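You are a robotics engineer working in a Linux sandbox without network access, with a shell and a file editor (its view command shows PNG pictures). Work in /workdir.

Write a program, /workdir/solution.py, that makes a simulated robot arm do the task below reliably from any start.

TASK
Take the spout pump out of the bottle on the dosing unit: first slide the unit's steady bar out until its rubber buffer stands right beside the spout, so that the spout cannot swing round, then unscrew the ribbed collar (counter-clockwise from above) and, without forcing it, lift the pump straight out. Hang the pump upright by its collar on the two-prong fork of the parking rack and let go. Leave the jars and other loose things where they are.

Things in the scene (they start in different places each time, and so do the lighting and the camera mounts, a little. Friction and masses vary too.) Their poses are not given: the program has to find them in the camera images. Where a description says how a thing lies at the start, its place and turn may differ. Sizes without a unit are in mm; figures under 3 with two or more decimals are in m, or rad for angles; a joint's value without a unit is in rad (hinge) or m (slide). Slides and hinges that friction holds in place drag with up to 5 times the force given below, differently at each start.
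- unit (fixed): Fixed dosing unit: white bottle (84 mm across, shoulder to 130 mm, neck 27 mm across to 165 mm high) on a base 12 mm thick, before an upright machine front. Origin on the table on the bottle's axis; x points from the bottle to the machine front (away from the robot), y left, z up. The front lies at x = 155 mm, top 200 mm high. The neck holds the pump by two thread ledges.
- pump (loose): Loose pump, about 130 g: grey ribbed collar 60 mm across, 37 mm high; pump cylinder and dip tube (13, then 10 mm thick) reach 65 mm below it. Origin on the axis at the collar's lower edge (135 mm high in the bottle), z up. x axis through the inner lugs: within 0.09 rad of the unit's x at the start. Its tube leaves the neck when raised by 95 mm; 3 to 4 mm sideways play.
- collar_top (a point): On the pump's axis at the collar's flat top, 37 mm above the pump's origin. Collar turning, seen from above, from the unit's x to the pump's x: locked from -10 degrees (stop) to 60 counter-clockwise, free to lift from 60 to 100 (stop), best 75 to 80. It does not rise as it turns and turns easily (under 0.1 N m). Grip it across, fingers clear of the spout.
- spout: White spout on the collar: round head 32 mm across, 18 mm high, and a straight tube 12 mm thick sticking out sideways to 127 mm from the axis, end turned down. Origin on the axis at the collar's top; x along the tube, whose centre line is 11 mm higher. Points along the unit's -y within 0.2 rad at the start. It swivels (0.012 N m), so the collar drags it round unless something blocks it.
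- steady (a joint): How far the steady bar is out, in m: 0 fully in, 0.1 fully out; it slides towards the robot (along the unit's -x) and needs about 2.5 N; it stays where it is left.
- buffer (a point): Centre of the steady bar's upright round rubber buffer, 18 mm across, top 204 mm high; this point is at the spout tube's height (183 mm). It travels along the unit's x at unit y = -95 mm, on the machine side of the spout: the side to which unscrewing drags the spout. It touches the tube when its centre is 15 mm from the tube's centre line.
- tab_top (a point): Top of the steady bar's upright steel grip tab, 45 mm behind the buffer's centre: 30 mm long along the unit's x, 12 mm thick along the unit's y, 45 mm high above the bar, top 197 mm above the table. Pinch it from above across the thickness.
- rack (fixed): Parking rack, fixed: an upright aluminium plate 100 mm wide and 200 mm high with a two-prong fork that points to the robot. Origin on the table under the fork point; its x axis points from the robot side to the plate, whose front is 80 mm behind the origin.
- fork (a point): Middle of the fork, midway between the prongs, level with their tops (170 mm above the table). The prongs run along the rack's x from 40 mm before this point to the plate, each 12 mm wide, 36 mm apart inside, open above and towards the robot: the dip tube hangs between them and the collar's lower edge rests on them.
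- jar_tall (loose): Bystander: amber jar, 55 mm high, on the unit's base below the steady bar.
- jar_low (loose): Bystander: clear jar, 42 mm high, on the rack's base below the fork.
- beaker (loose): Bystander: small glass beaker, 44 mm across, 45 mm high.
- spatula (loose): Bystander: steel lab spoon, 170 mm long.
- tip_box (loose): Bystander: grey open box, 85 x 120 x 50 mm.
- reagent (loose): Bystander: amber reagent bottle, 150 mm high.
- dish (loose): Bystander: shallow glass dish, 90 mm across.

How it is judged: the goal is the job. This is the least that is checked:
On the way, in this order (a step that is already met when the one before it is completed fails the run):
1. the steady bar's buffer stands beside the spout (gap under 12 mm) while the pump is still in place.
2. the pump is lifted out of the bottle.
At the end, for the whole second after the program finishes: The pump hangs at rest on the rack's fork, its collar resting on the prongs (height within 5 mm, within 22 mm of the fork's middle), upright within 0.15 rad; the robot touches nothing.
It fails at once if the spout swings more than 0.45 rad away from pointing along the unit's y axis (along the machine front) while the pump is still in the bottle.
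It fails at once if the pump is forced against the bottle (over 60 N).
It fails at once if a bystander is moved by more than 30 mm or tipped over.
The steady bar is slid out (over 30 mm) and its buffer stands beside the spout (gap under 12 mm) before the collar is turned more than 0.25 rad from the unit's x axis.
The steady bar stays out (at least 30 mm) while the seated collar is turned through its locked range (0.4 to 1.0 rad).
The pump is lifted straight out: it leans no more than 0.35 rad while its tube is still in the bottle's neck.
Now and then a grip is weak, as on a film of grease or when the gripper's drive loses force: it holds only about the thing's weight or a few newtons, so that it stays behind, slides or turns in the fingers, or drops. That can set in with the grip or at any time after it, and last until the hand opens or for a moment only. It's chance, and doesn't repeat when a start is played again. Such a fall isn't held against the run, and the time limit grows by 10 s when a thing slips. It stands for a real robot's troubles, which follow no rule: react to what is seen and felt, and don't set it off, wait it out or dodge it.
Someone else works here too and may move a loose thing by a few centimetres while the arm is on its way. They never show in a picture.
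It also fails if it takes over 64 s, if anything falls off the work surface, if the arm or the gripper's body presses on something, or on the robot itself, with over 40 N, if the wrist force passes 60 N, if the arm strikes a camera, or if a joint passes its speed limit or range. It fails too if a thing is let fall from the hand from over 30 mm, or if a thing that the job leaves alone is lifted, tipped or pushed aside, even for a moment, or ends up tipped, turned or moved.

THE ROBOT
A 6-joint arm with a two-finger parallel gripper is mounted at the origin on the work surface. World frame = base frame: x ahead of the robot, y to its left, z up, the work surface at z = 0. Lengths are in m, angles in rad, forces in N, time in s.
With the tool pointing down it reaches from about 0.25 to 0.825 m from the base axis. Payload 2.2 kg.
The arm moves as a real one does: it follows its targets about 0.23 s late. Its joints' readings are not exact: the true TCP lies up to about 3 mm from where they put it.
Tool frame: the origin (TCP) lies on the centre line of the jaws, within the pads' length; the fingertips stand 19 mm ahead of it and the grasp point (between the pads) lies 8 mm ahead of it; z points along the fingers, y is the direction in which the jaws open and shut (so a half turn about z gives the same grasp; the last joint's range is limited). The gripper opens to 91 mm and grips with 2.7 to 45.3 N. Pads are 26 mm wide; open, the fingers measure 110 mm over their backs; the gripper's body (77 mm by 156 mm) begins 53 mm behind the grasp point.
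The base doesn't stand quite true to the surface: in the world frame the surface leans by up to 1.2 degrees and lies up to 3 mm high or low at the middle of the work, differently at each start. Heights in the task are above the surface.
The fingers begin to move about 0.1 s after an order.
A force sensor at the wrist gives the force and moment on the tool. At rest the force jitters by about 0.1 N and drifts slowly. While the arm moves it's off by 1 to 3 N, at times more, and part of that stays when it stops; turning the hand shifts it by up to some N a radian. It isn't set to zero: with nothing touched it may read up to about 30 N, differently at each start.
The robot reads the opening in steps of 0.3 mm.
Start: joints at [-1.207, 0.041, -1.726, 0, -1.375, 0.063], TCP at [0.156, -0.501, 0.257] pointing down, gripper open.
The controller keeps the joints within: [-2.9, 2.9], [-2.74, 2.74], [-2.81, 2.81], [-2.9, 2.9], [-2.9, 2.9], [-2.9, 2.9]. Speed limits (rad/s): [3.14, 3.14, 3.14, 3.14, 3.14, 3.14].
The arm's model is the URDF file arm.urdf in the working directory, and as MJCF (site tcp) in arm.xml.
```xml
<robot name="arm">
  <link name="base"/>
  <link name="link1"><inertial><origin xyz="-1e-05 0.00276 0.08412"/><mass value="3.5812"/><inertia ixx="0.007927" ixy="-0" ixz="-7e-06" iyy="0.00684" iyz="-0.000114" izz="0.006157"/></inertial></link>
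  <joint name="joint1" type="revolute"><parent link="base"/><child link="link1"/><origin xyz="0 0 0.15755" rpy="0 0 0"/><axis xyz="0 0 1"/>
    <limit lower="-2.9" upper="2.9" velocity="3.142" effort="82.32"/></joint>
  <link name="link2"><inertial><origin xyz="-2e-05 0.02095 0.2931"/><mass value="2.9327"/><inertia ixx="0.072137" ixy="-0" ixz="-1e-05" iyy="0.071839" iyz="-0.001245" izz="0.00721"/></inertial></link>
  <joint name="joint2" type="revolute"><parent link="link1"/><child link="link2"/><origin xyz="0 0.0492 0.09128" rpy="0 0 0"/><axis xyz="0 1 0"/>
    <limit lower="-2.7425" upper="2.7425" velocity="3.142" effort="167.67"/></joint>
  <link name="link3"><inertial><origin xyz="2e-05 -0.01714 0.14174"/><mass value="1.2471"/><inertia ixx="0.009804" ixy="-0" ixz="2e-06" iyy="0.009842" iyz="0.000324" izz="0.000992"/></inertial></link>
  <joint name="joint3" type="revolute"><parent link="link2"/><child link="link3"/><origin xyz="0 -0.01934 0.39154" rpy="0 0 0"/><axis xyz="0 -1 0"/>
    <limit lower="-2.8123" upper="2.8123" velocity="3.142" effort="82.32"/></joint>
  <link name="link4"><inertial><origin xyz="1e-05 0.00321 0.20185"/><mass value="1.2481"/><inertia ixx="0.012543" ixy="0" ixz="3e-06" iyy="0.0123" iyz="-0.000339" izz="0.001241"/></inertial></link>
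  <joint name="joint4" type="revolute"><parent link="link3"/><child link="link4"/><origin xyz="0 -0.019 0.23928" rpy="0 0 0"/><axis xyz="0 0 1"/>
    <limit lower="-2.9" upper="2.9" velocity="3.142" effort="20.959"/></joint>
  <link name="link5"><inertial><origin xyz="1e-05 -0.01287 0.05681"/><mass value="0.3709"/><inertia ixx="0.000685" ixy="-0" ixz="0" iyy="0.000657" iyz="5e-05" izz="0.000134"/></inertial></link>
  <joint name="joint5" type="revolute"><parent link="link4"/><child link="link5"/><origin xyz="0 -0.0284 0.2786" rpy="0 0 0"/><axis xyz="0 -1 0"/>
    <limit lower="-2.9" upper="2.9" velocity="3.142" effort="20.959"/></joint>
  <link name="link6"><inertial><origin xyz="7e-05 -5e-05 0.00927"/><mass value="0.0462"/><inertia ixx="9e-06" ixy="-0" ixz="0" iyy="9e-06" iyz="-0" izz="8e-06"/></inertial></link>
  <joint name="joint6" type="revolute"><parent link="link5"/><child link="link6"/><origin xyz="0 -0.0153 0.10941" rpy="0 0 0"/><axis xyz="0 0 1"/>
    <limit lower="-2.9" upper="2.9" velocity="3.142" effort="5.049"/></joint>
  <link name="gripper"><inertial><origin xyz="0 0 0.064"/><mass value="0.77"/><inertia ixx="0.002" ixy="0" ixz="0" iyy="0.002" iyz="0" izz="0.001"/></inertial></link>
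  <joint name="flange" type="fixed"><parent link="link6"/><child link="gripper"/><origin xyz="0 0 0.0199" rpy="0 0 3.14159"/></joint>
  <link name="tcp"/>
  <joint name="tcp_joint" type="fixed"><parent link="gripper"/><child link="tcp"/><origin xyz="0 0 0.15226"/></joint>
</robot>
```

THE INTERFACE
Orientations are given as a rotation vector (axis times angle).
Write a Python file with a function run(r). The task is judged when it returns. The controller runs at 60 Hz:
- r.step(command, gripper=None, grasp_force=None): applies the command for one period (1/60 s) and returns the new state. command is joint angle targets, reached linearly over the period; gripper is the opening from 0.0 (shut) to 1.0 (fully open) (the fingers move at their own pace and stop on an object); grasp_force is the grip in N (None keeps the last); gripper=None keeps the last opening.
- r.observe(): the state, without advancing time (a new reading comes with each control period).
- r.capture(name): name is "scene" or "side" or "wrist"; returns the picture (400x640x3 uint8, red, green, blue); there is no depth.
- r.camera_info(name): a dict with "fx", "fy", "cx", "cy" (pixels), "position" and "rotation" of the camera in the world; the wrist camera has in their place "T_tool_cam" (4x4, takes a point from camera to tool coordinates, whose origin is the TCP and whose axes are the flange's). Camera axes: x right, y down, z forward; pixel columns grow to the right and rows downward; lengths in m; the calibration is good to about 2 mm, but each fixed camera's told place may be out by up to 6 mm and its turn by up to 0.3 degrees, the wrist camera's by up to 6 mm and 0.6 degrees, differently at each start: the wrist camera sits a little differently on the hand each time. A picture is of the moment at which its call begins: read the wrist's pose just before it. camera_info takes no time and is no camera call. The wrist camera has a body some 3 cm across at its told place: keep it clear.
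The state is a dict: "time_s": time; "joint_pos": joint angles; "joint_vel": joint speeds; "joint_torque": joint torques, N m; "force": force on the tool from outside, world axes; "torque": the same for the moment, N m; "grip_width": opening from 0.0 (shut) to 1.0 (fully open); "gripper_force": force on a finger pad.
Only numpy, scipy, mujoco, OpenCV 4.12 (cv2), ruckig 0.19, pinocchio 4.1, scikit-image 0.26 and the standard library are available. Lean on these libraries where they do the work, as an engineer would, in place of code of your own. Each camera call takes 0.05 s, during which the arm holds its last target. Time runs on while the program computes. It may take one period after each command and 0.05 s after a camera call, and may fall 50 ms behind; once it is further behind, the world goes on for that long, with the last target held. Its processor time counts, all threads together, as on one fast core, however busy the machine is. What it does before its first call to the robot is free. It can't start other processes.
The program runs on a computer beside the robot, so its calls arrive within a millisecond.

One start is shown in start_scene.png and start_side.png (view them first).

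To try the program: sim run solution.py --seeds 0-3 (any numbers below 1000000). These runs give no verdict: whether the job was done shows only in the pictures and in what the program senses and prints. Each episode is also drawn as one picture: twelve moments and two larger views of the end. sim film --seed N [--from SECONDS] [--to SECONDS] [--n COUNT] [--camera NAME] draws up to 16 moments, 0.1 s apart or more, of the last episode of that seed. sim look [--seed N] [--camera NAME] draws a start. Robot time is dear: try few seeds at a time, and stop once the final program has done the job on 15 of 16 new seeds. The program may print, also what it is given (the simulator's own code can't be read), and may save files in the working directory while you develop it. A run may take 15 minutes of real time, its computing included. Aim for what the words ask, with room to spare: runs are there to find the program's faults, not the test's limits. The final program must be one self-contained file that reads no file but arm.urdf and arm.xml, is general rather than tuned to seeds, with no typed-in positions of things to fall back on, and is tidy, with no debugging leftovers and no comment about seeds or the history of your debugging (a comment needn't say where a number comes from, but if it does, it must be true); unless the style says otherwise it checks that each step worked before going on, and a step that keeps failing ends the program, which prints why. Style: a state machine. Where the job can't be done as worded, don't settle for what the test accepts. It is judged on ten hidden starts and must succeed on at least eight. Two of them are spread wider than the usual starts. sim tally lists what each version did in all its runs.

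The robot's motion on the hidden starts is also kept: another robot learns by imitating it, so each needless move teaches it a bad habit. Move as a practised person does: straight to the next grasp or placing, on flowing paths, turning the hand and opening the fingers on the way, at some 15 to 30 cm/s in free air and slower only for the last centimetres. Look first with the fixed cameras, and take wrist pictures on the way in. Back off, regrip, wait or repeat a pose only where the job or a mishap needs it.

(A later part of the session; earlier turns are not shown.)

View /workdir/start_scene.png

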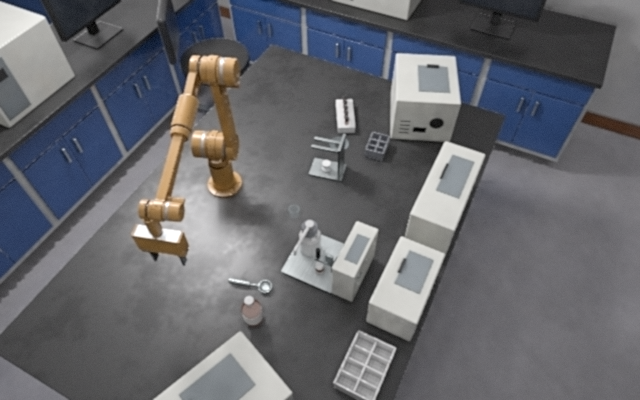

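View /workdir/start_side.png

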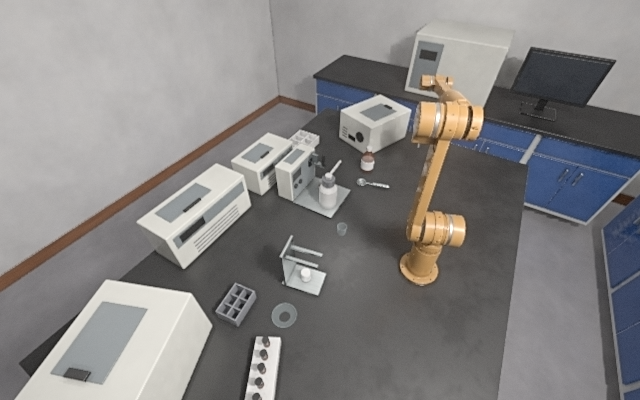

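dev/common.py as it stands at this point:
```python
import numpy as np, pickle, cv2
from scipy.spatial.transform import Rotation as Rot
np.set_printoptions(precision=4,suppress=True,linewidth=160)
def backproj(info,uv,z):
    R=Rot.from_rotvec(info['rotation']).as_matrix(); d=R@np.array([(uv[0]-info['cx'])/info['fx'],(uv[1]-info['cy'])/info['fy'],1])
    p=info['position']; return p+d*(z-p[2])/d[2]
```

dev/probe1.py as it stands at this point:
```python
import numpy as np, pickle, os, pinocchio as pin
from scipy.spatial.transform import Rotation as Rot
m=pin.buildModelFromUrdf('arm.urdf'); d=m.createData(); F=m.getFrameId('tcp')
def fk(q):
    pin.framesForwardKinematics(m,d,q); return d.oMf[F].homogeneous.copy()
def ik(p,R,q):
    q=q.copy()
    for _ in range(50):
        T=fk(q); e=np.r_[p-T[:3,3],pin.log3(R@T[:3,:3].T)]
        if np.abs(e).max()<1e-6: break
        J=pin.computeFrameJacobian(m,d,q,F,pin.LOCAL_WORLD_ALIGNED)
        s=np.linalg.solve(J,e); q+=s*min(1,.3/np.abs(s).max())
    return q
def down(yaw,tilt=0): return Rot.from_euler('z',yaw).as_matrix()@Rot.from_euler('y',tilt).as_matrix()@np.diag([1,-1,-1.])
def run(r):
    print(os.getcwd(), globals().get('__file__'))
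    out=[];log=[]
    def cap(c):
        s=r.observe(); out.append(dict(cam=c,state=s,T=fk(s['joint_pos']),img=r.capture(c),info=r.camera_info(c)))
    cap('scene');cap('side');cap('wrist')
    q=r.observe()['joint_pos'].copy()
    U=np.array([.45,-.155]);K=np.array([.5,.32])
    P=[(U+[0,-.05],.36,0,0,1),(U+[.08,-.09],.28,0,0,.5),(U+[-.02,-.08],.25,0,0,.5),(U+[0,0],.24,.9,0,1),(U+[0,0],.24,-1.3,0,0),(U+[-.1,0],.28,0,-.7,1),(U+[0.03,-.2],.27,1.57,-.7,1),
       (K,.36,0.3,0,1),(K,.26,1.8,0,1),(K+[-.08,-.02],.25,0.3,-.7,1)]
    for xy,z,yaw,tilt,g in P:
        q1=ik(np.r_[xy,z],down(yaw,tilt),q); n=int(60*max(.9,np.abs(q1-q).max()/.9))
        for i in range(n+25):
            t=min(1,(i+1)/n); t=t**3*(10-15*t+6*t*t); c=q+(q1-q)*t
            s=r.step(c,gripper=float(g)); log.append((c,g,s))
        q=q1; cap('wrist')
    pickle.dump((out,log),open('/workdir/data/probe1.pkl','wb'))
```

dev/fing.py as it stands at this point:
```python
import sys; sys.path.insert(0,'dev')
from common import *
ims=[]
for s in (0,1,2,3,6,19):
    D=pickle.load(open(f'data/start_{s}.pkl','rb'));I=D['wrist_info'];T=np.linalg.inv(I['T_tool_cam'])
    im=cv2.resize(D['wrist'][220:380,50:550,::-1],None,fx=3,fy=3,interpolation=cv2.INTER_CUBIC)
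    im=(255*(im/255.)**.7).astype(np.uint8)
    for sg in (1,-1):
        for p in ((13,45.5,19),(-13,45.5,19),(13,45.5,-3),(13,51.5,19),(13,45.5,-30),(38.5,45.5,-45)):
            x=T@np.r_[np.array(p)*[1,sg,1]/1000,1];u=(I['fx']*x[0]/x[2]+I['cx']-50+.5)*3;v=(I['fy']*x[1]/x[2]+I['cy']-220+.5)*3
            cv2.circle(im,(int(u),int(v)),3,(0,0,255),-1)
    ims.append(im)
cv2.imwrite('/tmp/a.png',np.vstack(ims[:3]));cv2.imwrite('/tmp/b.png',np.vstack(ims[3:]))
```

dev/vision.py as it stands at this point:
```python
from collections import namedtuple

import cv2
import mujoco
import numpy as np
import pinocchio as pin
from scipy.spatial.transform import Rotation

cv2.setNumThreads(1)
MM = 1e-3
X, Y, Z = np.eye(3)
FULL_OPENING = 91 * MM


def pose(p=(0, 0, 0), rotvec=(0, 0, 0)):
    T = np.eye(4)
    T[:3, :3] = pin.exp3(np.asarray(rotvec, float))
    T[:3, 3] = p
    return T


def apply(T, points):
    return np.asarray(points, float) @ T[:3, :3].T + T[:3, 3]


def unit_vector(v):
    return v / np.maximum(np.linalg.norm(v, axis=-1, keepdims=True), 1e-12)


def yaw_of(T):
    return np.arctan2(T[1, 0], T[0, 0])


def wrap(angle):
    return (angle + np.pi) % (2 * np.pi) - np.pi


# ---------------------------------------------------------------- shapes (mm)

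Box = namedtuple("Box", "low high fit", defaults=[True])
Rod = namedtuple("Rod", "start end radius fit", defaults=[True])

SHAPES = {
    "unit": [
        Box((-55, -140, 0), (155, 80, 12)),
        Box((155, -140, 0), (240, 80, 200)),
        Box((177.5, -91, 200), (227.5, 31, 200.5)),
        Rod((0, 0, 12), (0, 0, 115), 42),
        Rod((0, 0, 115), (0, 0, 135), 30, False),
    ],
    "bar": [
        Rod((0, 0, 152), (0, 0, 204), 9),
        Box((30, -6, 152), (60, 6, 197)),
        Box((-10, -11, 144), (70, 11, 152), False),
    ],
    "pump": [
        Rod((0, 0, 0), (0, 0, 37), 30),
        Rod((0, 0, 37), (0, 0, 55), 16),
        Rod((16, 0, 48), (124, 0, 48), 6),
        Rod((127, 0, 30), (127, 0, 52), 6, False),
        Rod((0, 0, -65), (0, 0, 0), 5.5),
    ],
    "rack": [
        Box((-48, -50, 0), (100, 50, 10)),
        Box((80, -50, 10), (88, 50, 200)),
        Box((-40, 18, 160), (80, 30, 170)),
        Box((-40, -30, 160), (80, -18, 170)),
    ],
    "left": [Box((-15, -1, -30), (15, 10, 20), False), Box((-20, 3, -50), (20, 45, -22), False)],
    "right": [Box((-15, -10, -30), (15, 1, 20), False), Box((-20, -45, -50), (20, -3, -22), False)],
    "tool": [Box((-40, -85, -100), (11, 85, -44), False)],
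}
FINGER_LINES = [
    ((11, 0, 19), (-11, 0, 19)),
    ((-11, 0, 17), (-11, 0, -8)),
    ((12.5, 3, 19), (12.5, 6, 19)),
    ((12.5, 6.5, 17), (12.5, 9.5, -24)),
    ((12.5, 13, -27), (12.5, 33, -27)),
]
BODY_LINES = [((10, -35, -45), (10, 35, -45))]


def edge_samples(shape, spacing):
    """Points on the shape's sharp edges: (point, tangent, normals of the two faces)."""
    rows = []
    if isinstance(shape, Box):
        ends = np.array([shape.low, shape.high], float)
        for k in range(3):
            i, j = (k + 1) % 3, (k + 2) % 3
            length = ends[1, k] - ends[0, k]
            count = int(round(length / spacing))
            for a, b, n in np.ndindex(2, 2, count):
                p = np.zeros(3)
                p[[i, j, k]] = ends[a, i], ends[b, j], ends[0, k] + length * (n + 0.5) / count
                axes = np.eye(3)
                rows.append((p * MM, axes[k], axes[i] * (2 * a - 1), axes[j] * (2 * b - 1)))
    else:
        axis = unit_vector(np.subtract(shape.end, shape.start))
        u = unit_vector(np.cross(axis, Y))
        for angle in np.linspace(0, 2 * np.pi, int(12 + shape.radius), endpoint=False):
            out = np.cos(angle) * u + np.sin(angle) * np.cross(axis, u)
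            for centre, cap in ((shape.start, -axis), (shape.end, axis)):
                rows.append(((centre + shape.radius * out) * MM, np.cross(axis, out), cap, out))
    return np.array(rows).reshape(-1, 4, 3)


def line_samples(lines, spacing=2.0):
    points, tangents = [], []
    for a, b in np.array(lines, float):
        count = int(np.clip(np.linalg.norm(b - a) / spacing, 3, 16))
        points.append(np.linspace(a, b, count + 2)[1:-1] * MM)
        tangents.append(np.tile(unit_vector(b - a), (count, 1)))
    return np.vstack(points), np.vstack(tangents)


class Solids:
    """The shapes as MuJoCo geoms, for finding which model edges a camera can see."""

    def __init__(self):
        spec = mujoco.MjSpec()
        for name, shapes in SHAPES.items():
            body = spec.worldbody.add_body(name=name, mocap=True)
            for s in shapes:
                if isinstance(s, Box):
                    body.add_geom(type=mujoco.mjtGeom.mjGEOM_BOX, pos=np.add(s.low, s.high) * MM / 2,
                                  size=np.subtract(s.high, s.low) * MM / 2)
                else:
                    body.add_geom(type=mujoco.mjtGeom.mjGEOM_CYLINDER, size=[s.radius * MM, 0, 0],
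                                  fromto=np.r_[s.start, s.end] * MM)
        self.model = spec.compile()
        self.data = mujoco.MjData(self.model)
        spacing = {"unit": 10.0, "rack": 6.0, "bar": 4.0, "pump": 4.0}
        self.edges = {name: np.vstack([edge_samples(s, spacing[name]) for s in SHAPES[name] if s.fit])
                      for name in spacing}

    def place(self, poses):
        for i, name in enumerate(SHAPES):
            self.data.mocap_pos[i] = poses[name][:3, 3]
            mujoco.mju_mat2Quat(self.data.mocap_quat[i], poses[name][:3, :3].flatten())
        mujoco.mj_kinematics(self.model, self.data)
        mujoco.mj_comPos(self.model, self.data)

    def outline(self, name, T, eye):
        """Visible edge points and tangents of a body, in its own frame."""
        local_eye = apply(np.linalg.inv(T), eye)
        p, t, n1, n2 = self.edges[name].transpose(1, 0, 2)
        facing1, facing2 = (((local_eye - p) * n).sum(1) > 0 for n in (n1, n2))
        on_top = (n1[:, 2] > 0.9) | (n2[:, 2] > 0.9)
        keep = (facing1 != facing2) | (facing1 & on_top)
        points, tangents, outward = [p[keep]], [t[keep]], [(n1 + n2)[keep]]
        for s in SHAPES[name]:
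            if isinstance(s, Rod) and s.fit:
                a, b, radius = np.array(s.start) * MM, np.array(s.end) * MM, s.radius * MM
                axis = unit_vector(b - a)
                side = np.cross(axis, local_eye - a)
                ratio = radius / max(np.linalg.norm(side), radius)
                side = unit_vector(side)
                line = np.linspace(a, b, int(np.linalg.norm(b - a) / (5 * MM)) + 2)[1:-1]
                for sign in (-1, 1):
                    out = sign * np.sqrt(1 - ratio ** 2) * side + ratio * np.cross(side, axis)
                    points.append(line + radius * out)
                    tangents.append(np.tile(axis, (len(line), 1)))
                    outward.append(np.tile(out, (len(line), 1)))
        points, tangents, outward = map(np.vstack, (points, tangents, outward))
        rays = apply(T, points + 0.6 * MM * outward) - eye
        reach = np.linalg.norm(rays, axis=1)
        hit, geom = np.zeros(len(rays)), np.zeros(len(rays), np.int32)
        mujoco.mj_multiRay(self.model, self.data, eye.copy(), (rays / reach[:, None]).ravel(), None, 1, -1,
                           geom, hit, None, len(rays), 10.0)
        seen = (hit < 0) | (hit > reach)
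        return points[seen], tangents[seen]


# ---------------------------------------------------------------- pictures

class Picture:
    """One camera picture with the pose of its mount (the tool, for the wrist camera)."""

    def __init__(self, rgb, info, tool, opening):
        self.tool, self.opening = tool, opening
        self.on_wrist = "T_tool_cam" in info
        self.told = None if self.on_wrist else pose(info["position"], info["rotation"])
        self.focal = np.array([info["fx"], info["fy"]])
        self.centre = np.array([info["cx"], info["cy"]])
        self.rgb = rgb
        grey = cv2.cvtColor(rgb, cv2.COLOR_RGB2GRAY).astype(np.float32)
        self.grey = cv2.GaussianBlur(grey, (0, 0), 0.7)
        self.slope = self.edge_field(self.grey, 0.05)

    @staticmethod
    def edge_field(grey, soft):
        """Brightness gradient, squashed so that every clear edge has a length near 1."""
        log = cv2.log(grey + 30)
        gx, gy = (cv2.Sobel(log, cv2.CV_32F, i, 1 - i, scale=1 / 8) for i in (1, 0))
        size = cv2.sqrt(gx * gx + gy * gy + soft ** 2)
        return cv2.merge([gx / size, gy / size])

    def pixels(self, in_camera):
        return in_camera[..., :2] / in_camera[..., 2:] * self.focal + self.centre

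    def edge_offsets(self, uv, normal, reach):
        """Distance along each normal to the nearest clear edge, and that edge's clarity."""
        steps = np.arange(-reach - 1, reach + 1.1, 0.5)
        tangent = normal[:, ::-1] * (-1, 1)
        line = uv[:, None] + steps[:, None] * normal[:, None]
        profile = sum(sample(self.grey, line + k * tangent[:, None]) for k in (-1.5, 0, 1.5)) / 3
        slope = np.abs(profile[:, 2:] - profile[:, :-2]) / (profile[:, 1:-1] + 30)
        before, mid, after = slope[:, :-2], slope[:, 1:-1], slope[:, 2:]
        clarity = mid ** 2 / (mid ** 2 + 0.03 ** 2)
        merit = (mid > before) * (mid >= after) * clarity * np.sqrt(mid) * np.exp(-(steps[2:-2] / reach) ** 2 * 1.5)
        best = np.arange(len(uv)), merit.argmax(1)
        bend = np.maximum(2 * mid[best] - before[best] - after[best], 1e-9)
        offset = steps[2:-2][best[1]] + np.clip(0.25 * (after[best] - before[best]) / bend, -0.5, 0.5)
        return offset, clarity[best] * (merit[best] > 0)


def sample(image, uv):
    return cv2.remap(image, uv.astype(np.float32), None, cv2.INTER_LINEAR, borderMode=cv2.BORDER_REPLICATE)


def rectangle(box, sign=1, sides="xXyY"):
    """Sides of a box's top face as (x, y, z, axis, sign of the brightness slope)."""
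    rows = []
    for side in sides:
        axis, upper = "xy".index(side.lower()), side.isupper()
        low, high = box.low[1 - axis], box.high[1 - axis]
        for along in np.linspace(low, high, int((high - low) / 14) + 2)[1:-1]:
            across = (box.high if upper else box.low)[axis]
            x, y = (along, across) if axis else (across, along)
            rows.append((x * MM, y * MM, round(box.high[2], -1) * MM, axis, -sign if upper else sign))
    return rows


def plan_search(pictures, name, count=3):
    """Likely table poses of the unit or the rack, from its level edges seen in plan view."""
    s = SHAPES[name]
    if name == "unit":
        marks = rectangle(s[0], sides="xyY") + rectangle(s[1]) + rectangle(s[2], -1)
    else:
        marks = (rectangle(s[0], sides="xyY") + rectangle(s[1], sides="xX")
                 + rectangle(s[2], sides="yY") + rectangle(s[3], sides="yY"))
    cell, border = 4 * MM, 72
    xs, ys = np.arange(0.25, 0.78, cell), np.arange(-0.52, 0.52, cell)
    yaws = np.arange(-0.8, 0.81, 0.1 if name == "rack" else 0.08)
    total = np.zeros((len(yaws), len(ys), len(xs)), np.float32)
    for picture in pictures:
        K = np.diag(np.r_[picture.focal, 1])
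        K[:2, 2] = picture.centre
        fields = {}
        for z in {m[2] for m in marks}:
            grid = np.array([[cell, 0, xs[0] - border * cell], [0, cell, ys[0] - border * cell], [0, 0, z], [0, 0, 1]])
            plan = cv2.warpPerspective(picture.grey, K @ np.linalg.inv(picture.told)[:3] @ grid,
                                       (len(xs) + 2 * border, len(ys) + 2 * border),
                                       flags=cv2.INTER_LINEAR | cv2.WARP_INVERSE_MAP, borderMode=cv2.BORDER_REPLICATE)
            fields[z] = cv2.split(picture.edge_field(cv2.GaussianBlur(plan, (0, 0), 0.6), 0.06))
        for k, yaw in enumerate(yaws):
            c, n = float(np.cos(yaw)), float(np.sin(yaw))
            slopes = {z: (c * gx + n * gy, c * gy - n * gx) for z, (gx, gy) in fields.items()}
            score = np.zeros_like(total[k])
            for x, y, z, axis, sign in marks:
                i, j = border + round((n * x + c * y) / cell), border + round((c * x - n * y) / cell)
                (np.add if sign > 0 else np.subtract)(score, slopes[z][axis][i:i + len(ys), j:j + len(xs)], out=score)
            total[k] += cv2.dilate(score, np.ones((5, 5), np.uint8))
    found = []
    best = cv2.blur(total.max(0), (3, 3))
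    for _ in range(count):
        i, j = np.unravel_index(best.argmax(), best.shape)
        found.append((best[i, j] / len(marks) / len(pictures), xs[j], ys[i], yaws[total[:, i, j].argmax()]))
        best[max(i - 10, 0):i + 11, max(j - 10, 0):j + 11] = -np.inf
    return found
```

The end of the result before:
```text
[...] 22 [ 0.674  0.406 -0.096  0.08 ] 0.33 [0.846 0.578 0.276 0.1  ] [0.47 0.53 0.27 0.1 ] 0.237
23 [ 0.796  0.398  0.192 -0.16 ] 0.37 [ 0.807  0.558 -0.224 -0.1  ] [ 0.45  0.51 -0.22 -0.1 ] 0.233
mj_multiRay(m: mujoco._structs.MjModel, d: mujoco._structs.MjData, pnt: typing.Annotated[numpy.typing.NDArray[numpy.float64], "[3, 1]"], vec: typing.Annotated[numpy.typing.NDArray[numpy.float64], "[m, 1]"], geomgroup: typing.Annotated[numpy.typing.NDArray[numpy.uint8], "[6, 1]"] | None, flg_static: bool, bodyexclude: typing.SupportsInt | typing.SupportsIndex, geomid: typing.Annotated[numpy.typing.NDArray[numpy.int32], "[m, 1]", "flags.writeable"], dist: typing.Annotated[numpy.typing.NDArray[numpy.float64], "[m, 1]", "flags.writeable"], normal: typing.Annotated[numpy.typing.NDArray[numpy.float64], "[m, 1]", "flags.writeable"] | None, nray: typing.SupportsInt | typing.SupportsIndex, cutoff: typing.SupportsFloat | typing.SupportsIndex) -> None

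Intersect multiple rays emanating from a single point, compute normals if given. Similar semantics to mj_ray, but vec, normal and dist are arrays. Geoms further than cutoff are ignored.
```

```bash
cd /workdir; sed -i 's/yaws = np.arange(-0.8, 0.81, 0.1 if name == "rack" else 0.08)/yaws = np.arange(-0.6, 0.61, 0.1)/' dev/vision.py; cat >> dev/vision.py <<'E'


# ---------------------------------------------------------------- estimation

def spread(shift, turn):
    """Covariance of a small motion: shifts in mm, turns in rad."""
    return np.diag(np.r_[np.broadcast_to(shift, 3) * MM, np.broadcast_to(turn, 3)] ** 2)


class Scene:
    """Poses of the things and of the wrist camera, with their joint covariance.

    Each picture is a Kalman update in which model edges are matched to picture edges.
    "view" is the error of the camera's mount in the current picture alone.
    """

    FRAMES = ("unit", "rack", "bar", "pump", "camera", "view")
    BAR_IN = np.array([80, -95, 0]) * MM
    SEAT = np.array([0, 0, 135]) * MM

    def __init__(self, solids, tool_camera, unit, rack):
        self.solids = solids
        self.slot = {name: slice(6 * i, 6 * i + 6) for i, name in enumerate(self.FRAMES)}
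        self.parent = {"unit": None, "rack": None, "bar": "unit", "pump": "unit", "camera": "tool"}
        self.local = {
            "unit": pose((*unit[:2], 0), Z * unit[2]), "rack": pose((*rack[:2], 0), Z * rack[2]),
            "bar": pose(self.BAR_IN), "pump": pose(self.SEAT, -Z * np.pi / 2),
            "camera": np.array(tool_camera), "view": np.eye(4)}
        self.cov = np.zeros((36, 36))
        table = np.zeros((36, 3))
        for name in ("unit", "rack"):
            T = self.local[name]
            self.loosen(name, (8, 8, 1), (0.002, 0.002, 0.05))
            table[self.slot[name]][2] = 2 * MM, 0.011 * T[1, 3], -0.011 * (T[0, 3] - 0.45)
            table[self.slot[name]][3:, 1:] = 0.011 * T[:2, :3].T
        self.cov += table @ table.T
        self.loosen("bar", (6, 0, 0), 0)
        self.loosen("pump", (0.7, 0.7, 0.3), (0.003, 0.003, 0.12))
        self.loosen("camera", 3, 0.006)
        self.trials = np.random.default_rng(0).standard_normal((300, 36))
        self.trials[0] = 0
        self.finger_lines, self.body_lines = line_samples(FINGER_LINES), line_samples(BODY_LINES)

    def loosen(self, name, shift, turn):
        self.cov[self.slot[name], self.slot[name]] += spread(shift, turn)

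    def reset(self, name, shift, turn):
        self.cov[self.slot[name], :] = self.cov[:, self.slot[name]] = 0
        self.loosen(name, shift, turn)

    def world(self, name, tool=None):
        if name in (None, "tool"):
            return np.eye(4) if name is None else tool
        return self.world(self.parent[name], tool) @ self.local[name]

    def camera(self, picture):
        if picture.on_wrist:
            return picture.tool @ self.local["view"] @ self.local["camera"]
        return picture.told @ self.local["view"]

    def move(self, change):
        for name, slot in self.slot.items():
            self.local[name] = self.local[name] @ pose(change[slot][:3], change[slot][3:])

    def project(self, picture, name, points, tangents):
        """Pixels, edge normals, and the derivative of the pixels by the state."""
        camera = self.camera(picture)
        on_hand = picture.on_wrist and "tool" in (name, self.parent.get(name))
        T = self.world(name, picture.tool @ self.local["view"] if on_hand else picture.tool)
        points, R = apply(T, points), camera[:3, :3]
        seen = (points - camera[:3, 3]) @ R
        seen[:, 2] = np.maximum(seen[:, 2], 0.02)
        by_point = (np.eye(3)[:2] - seen[:, :2, None] / seen[:, 2, None, None] * Z) @ R.T
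        by_point *= picture.focal[:, None] / seen[:, 2, None, None]
        normal = unit_vector(np.einsum("nij,nj->ni", by_point, tangents @ T[:3, :3].T))[:, ::-1] * (-1, 1)
        movers = [("camera", camera, -1)] if picture.on_wrist else []
        if not on_hand:
            movers.append(("view", picture.tool if picture.on_wrist else camera, -1))
        while name in self.slot:
            movers.append((name, self.world(name, picture.tool), 1))
            name = self.parent[name]
        jacobian = np.zeros((len(points), 2, 36))
        for mover, F, sign in movers:
            turning = np.cross((points - F[:3, 3])[:, None], by_point)
            jacobian[:, :, self.slot[mover]] = sign * np.concatenate([by_point @ F[:3, :3], turning @ F[:3, :3]], 2)
        return picture.pixels(seen), normal, jacobian

    def edges(self, picture, name):
        """The body's model edge points that lie in the picture."""
        if name == "tool":
            p, t = self.finger_lines
            p = p + Y * picture.opening / 2
            points = np.vstack([p, p * (1, -1, 1), self.body_lines[0]])
            tangents = np.vstack([t, t * (1, -1, 1), self.body_lines[1]])
        else:
            poses = {n: self.world(n, picture.tool) for n in ("unit", "rack", "bar", "pump", "tool")}
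            poses["left"] = picture.tool @ pose(Y * picture.opening / 2)
            poses["right"] = picture.tool @ pose(-Y * picture.opening / 2)
            self.solids.place(poses)
            points, tangents = self.solids.outline(name, poses[name], self.camera(picture)[:3, 3])
        seen = apply(np.linalg.inv(self.camera(picture)) @ self.world(name, picture.tool), points)
        uv = picture.pixels(seen)
        inside = (seen[:, 2] > 0.03) & (uv > 6).all(1) & (uv < np.array(picture.grey.shape[::-1]) - 7).all(1)
        return points[inside], tangents[inside]

    def search(self, picture, uv, normal, jacobian):
        """The likely change of state that best lays the model's edges on the picture's."""
        stride = len(uv) // 120 + 1
        uv, normal, jacobian = uv[::stride], normal[::stride], jacobian[::stride]
        values, vectors = np.linalg.eigh(self.cov)
        root = vectors * np.sqrt(np.maximum(values, 0))
        _, gains, modes = np.linalg.svd(jacobian.reshape(-1, 36) @ root, full_matrices=False)
        gains /= np.sqrt(len(uv))
        if gains[0] < 1.0:
            return np.zeros(36)
        modes = root @ modes[gains > 0.6].T
        motion = (jacobian @ modes).reshape(-1, modes.shape[1]).T
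        leaders = np.zeros((1, modes.shape[1]))
        for width in (1.3, 0.5, 0.2):
            tries = width * self.trials[:, :modes.shape[1]] + np.resize(leaders, (len(self.trials), modes.shape[1]))
            slope = sample(picture.slope, uv + (tries @ motion).reshape(len(tries), -1, 2))
            score = np.abs(slope[..., 0] * normal[:, 0] + slope[..., 1] * normal[:, 1]).mean(1)
            leaders = tries[np.argsort(0.003 * (tries ** 2).sum(1) - score)[:6]]
        return modes @ leaders[0]

    def fit(self, picture, name):
        """Update the state from one body's edges. Returns the share of them found, or None if too few show."""
        points, tangents = self.edges(picture, name)
        if len(points) < 25:
            return None
        before = dict(self.local)
        change = self.search(picture, *self.project(picture, name, points, tangents))
        for reach in (3.5, 2.0):
            self.local = dict(before)
            self.move(change)
            uv, normal, jacobian = self.project(picture, name, points, tangents)
            offset, clarity = picture.edge_offsets(uv, normal, reach)
            J = np.einsum("ni,nij->nj", normal, jacobian)
            offset += J @ change
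            for scale in reach * np.array([0.7, 0.5, 0.35]):
                weight = clarity / (1 + ((offset - J @ change) / scale) ** 2) ** 2 * min(0.5, 60 / len(points))
                cov = np.linalg.solve(np.eye(36) + self.cov @ (J.T * weight) @ J, self.cov)
                change = cov @ (J.T @ (weight * offset))
        found = float(np.mean(clarity * (np.abs(offset - J @ change) < 1.0)))
        self.local = before
        if found > 0.3:
            self.move(change)
            self.cov = (cov + cov.T) / 2
        return found

    def update(self, picture, names):
        self.local["view"] = np.eye(4)
        self.reset("view", *((0.4, 0.001) if picture.on_wrist else (3.5, 0.003)))
        return {name: self.fit(picture, name) for name in names}
E
cat > dev/viz.py <<'E'
import numpy as np, cv2
def draw(scene,pic,names,k=2):
    im=cv2.resize(pic.rgb[:,:,::-1],None,fx=k,fy=k,interpolation=cv2.INTER_CUBIC)
    for n in names:
        p,t=scene.edges(pic,n)
        if not len(p): continue
        uv,nr,_=scene.project(pic,n,p,t)
        o,c=pic.edge_offsets(uv,nr,2.)
        for (u,v),oo,cc in zip(uv,o,c):
            cv2.circle(im,(int(((u+.5)*k-.5)*16),int(((v+.5)*k-.5)*16)),18,(0,255,0) if abs(oo)<1 and cc>.4 else (0,0,255),-1,cv2.LINE_AA,4)
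    return im
def tile(ims,w):
    ims=list(ims)
    while len(ims)%w: ims.append(np.zeros_like(ims[0]))
    return np.vstack([np.hstack(ims[i:i+w]) for i in range(0,len(ims),w)])
E
cat > dev/t_fine.py <<'E'
import sys,time,glob; sys.path.insert(0,'dev')
from common import *
from vision import *
from viz import *
out,log=pickle.load(open('data/probe1.pkl','rb'))
P=[Picture(o['img'],o['info'],o['T'],o['state']['grip_width']*FULL_OPENING) for o in out]
u=plan_search(P[:2],'unit')[0];k=plan_search(P[:2],'rack')[0]
S=Scene(Solids(),out[2]['info']['T_tool_cam'],u[1:],k[1:]);ims=[]
for p in P:
    t=time.process_time()
    names=(['tool'] if p.on_wrist else [])+['unit','rack','pump','bar']
    f=S.update(p,names);t=time.process_time()-t
    print({a:b and round(b,2) for a,b in f.items()},round(t,3),S.local['unit'][:3,3]*1000,round(yaw_of(S.local['unit']),4),S.local['rack'][:3,3]*1000,S.local['bar'][0,3].round(4),round(yaw_of(S.local['pump']),3),S.local['camera'][:3,3]*1000)
    ims.append(draw(S,p,names))
cv2.imwrite('/tmp/a.png',tile([ims[i][:,200:1100] for i in (3,4,6,9)],2))
cv2.imwrite('/tmp/b.png',tile([ims[i][:,200:1100] for i in (0,10,11,12)],2))
E
OMP_NUM_THREADS=1 python dev/t_fine.py
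```

View /tmp/a.png

View /tmp/b.png

```text
{'unit': 0.69, 'rack': 0.61, 'pump': 0.76, 'bar': 0.5} 0.041 [ 447.8643 -154.4958   -1.0529] -0.1734 [495.8482 325.405    3.2303] 0.0794 -1.588 [  74.8681   19.1282 -131.9985]
{'unit': 0.78, 'rack': 0.91, 'pump': 0.9, 'bar': 0.56} 0.034 [ 451.5938 -154.8659   -1.1758] -0.1747 [499.2639 322.9612   3.5902] 0.0798 -1.572 [  74.8681   19.1282 -131.9985]
{'tool': 0.38, 'unit': None, 'rack': None, 'pump': None, 'bar': None} 0.019 [ 451.5938 -154.8659   -1.1758] -0.1747 [499.2639 322.9612   3.5902] 0.0798 -1.572 [  78.3822   21.0663 -130.6915]
{'tool': 0.37, 'unit': 0.53, 'rack': None, 'pump': 0.64, 'bar': 0.55} 0.03 [ 457.0332 -156.3973   -1.7112] -0.1821 [504.4559 321.5984   2.5271] 0.0821 -1.572 [  79.0597   20.7018 -130.7271]
{'tool': 0.38, 'unit': 0.57, 'rack': None, 'pump': 0.84, 'bar': 0.46} 0.04 [ 457.0907 -156.3409   -1.1344] -0.1787 [504.4569 321.7439   3.1469] 0.0821 -1.572 [  79.1203   20.6337 -130.7516]
{'tool': 0.27, 'unit': 0.44, 'rack': None, 'pump': 0.62, 'bar': 0.54} 0.042 [ 457.3723 -156.5801   -1.3188] -0.1779 [504.5248 321.674    3.0418] 0.082 -1.572 [  79.2404   20.4676 -130.7714]
{'tool': 0.37, 'unit': 0.29, 'rack': None, 'pump': 0.11, 'bar': 0.15} 0.028 [ 457.3822 -156.5965   -1.3589] -0.1781 [504.5357 321.6599   2.9907] 0.082 -1.572 [  79.224    20.4656 -130.7389]
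{'tool': 0.18, 'unit': 0.35, 'rack': None, 'pump': 0.34, 'bar': 0.35} 0.025 [ 454.5036 -157.8323   -1.2256] -0.1755 [502.3846 320.7819   1.8626] 0.082 -1.572 [  80.3272   19.7833 -130.471 ]
{'tool': 0.42, 'unit': 0.56, 'rack': 0.59, 'pump': 0.54, 'bar': 0.61} 0.028 [ 454.3824 -157.671    -1.0448] -0.1749 [503.4825 320.8622   2.6654] 0.082 -1.572 [  80.4401   19.7697 -130.5111]
{'tool': 0.4, 'unit': 0.34, 'rack': None, 'pump': 0.16, 'bar': 0.26} 0.023 [ 454.4118 -157.36     -0.952 ] -0.1752 [503.3859 321.1911   3.0821] 0.082 -1.572 [  80.4913   19.9464 -130.487 ]
{'tool': 0.41, 'unit': 0.5, 'rack': 0.68, 'pump': None, 'bar': None} 0.024 [ 454.5662 -157.2321   -0.9993] -0.1758 [501.9073 321.1936   3.6563] 0.082 -1.572 [  80.4652   20.1407 -130.4671]
{'tool': 0.26, 'unit': None, 'rack': 0.54, 'pump': None, 'bar': None} 0.015 [ 454.3845 -157.1861   -1.1104] -0.1754 [501.4763 321.7548   2.7827] 0.082 -1.572 [  80.5529   20.1117 -130.415 ]
{'tool': 0.32, 'unit': None, 'rack': 0.42, 'pump': None, 'bar': None} 0.015 [ 454.3957 -157.1807   -1.108 ] -0.1755 [501.6104 321.7647   2.874 ] 0.082 -1.572 [  80.5664   20.1241 -130.4166]
```

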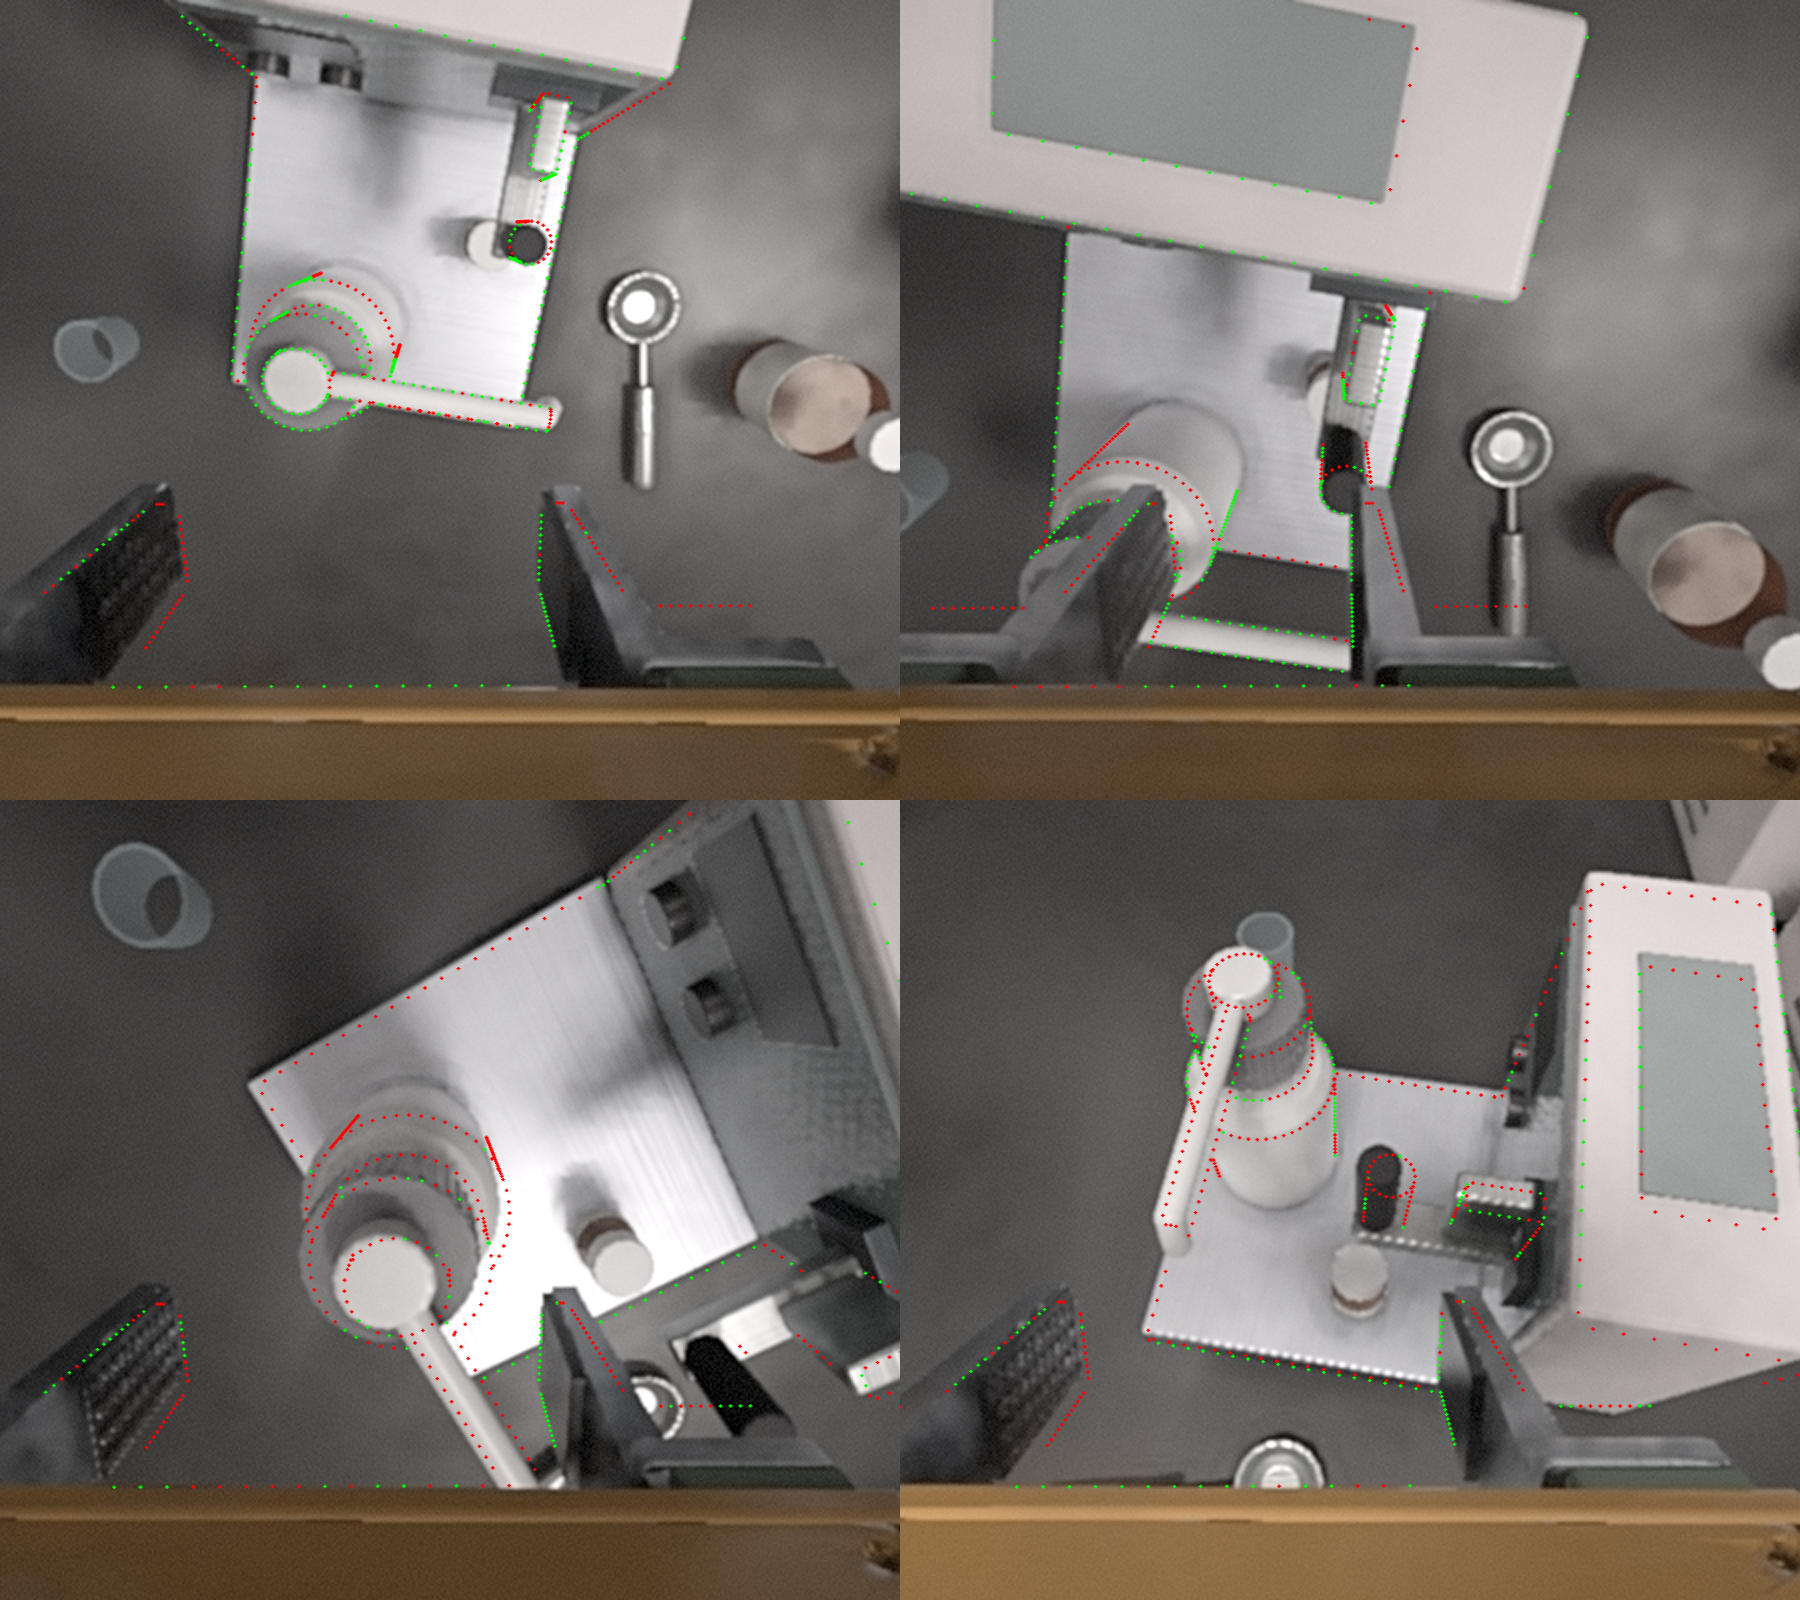

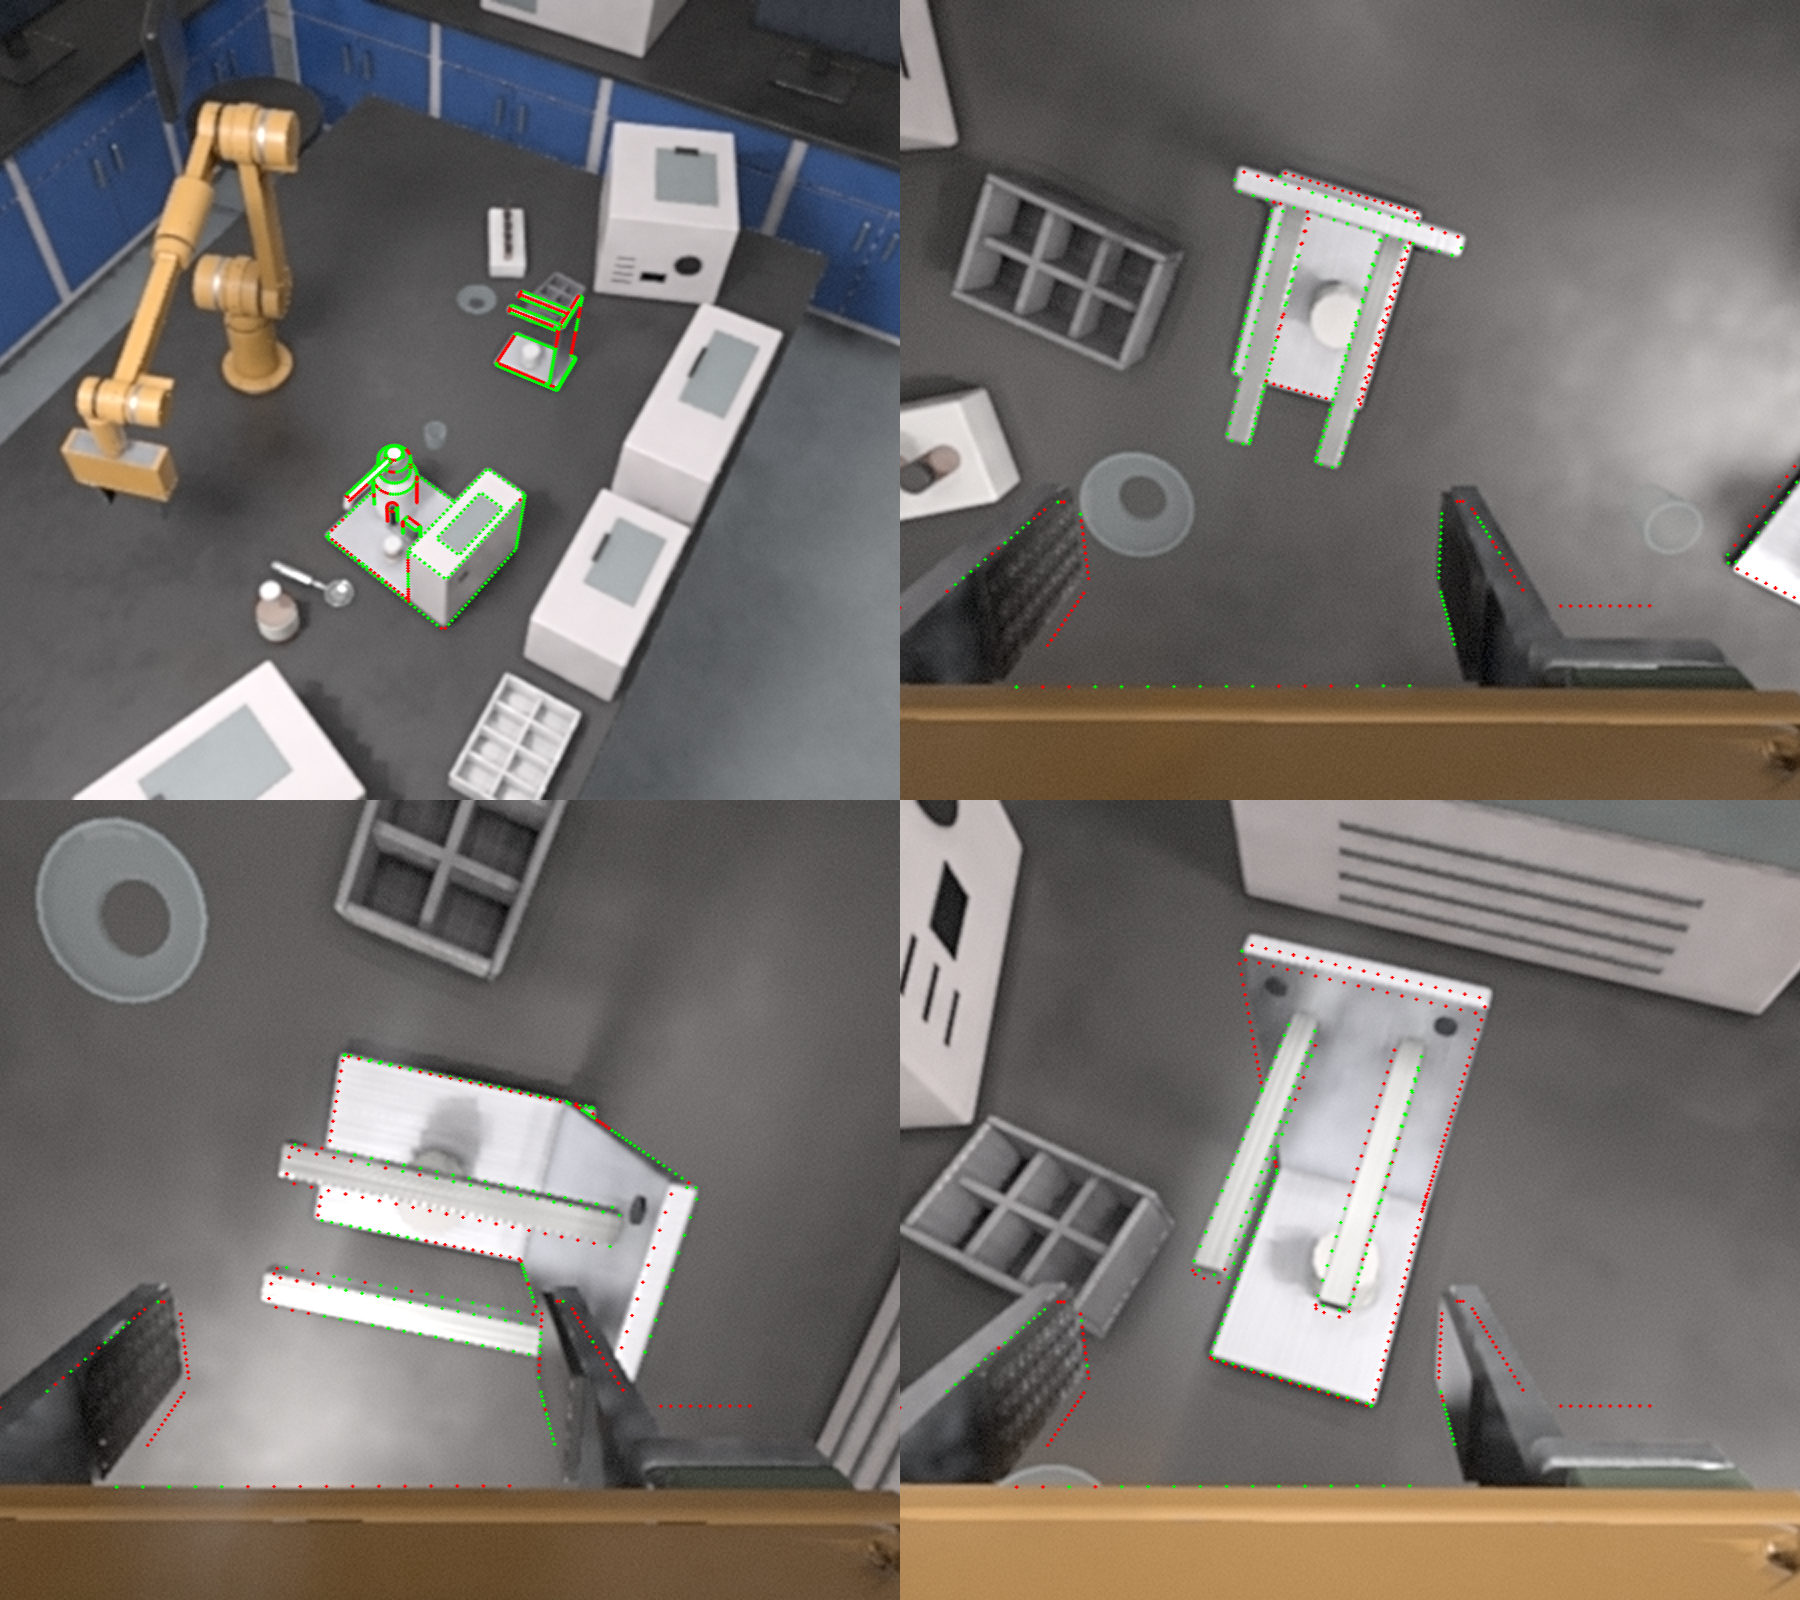

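```bash
cd /workdir; python - <<'E'
s=open('dev/probe1.py').read()
s=s.replace("import numpy as np,","import sys; sys.path.insert(0,'/workdir/dev')\nfrom vision import *\nimport numpy as np,")
a=s.index("    U=np.array");b=s.index("    for xy,z")
s=s[:a]+'''    PP=[Picture(o['img'],o['info'],o['T'],0) for o in out[:2]]
    U=np.array(plan_search(PP,'unit')[0][1:3]);K=np.array(plan_search(PP,'rack')[0][1:3]);a=np.arctan2(U[1],U[0]);b=np.arctan2(K[1],K[0])
    P=[(U+[0.03,-.05],.36,0,0,1),(U+[.05,-.09],.26,0,0,.4),(U+[0,-.03],.27,a+1.3,0,1),(U+[0.04,-.03],.3,a+2.6,0,1),(U+[-.08,-.03],.28,0,-.6,.7),(U+[0.02,-.03],.26,a-1.3,0,1),(U+[0.04,-.03],.3,a-2.6,0,1),
       (K,.33,b-1.5,0,1),(K+[-.08,-.02],.25,0,-.6,1),(K,.26,b+1.5,0,.7)]
'''+s[b:]
s=s.replace("max(.9,np.abs(q1-q).max()/.9)","max(.8,np.abs(q1-q).max()/1.4)").replace("range(n+25)","range(n+15)").replace("'/workdir/data/probe1.pkl'","f'/workdir/data/probe2_{U[0]:.3f}.pkl'")
open('dev/probe2.py','w').write(s)
E
sim run dev/probe2.py --seeds 5-7; ls data | grep probe
```

```text
seed 5: ran (15.03 s, 0.12 s of it while the program computed)
  peaks (forces smoothed over 0.04 s; joint_speed as a share of its limit): {'wrist_N': 2.8, 'joint_speed': 0.81}
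  printed:
    /workdir /workdir/dev/probe2.py
seed 6: ran (16.24 s, 0.11 s of it while the program computed)
  peaks (forces smoothed over 0.04 s; joint_speed as a share of its limit): {'wrist_N': 2.95, 'joint_speed': 0.82}
  printed:
    /workdir /workdir/dev/probe2.py
seed 7: ran (14.57 s, 0.11 s of it while the program computed)
  peaks (forces smoothed over 0.04 s; joint_speed as a share of its limit): {'wrist_N': 2.98, 'joint_speed': 0.79}
  printed:
    /workdir /workdir/dev/probe2.py
seed 5 drawn, picture: /workdir/pics/film_28_5.png
seed 6 drawn, picture: /workdir/pics/film_28_6.png
seed 7 drawn, picture: /workdir/pics/film_28_7.png
3 run
probe1.pkl
probe2_0.422.pkl
probe2_0.466.pkl
probe2_0.526.pkl
```

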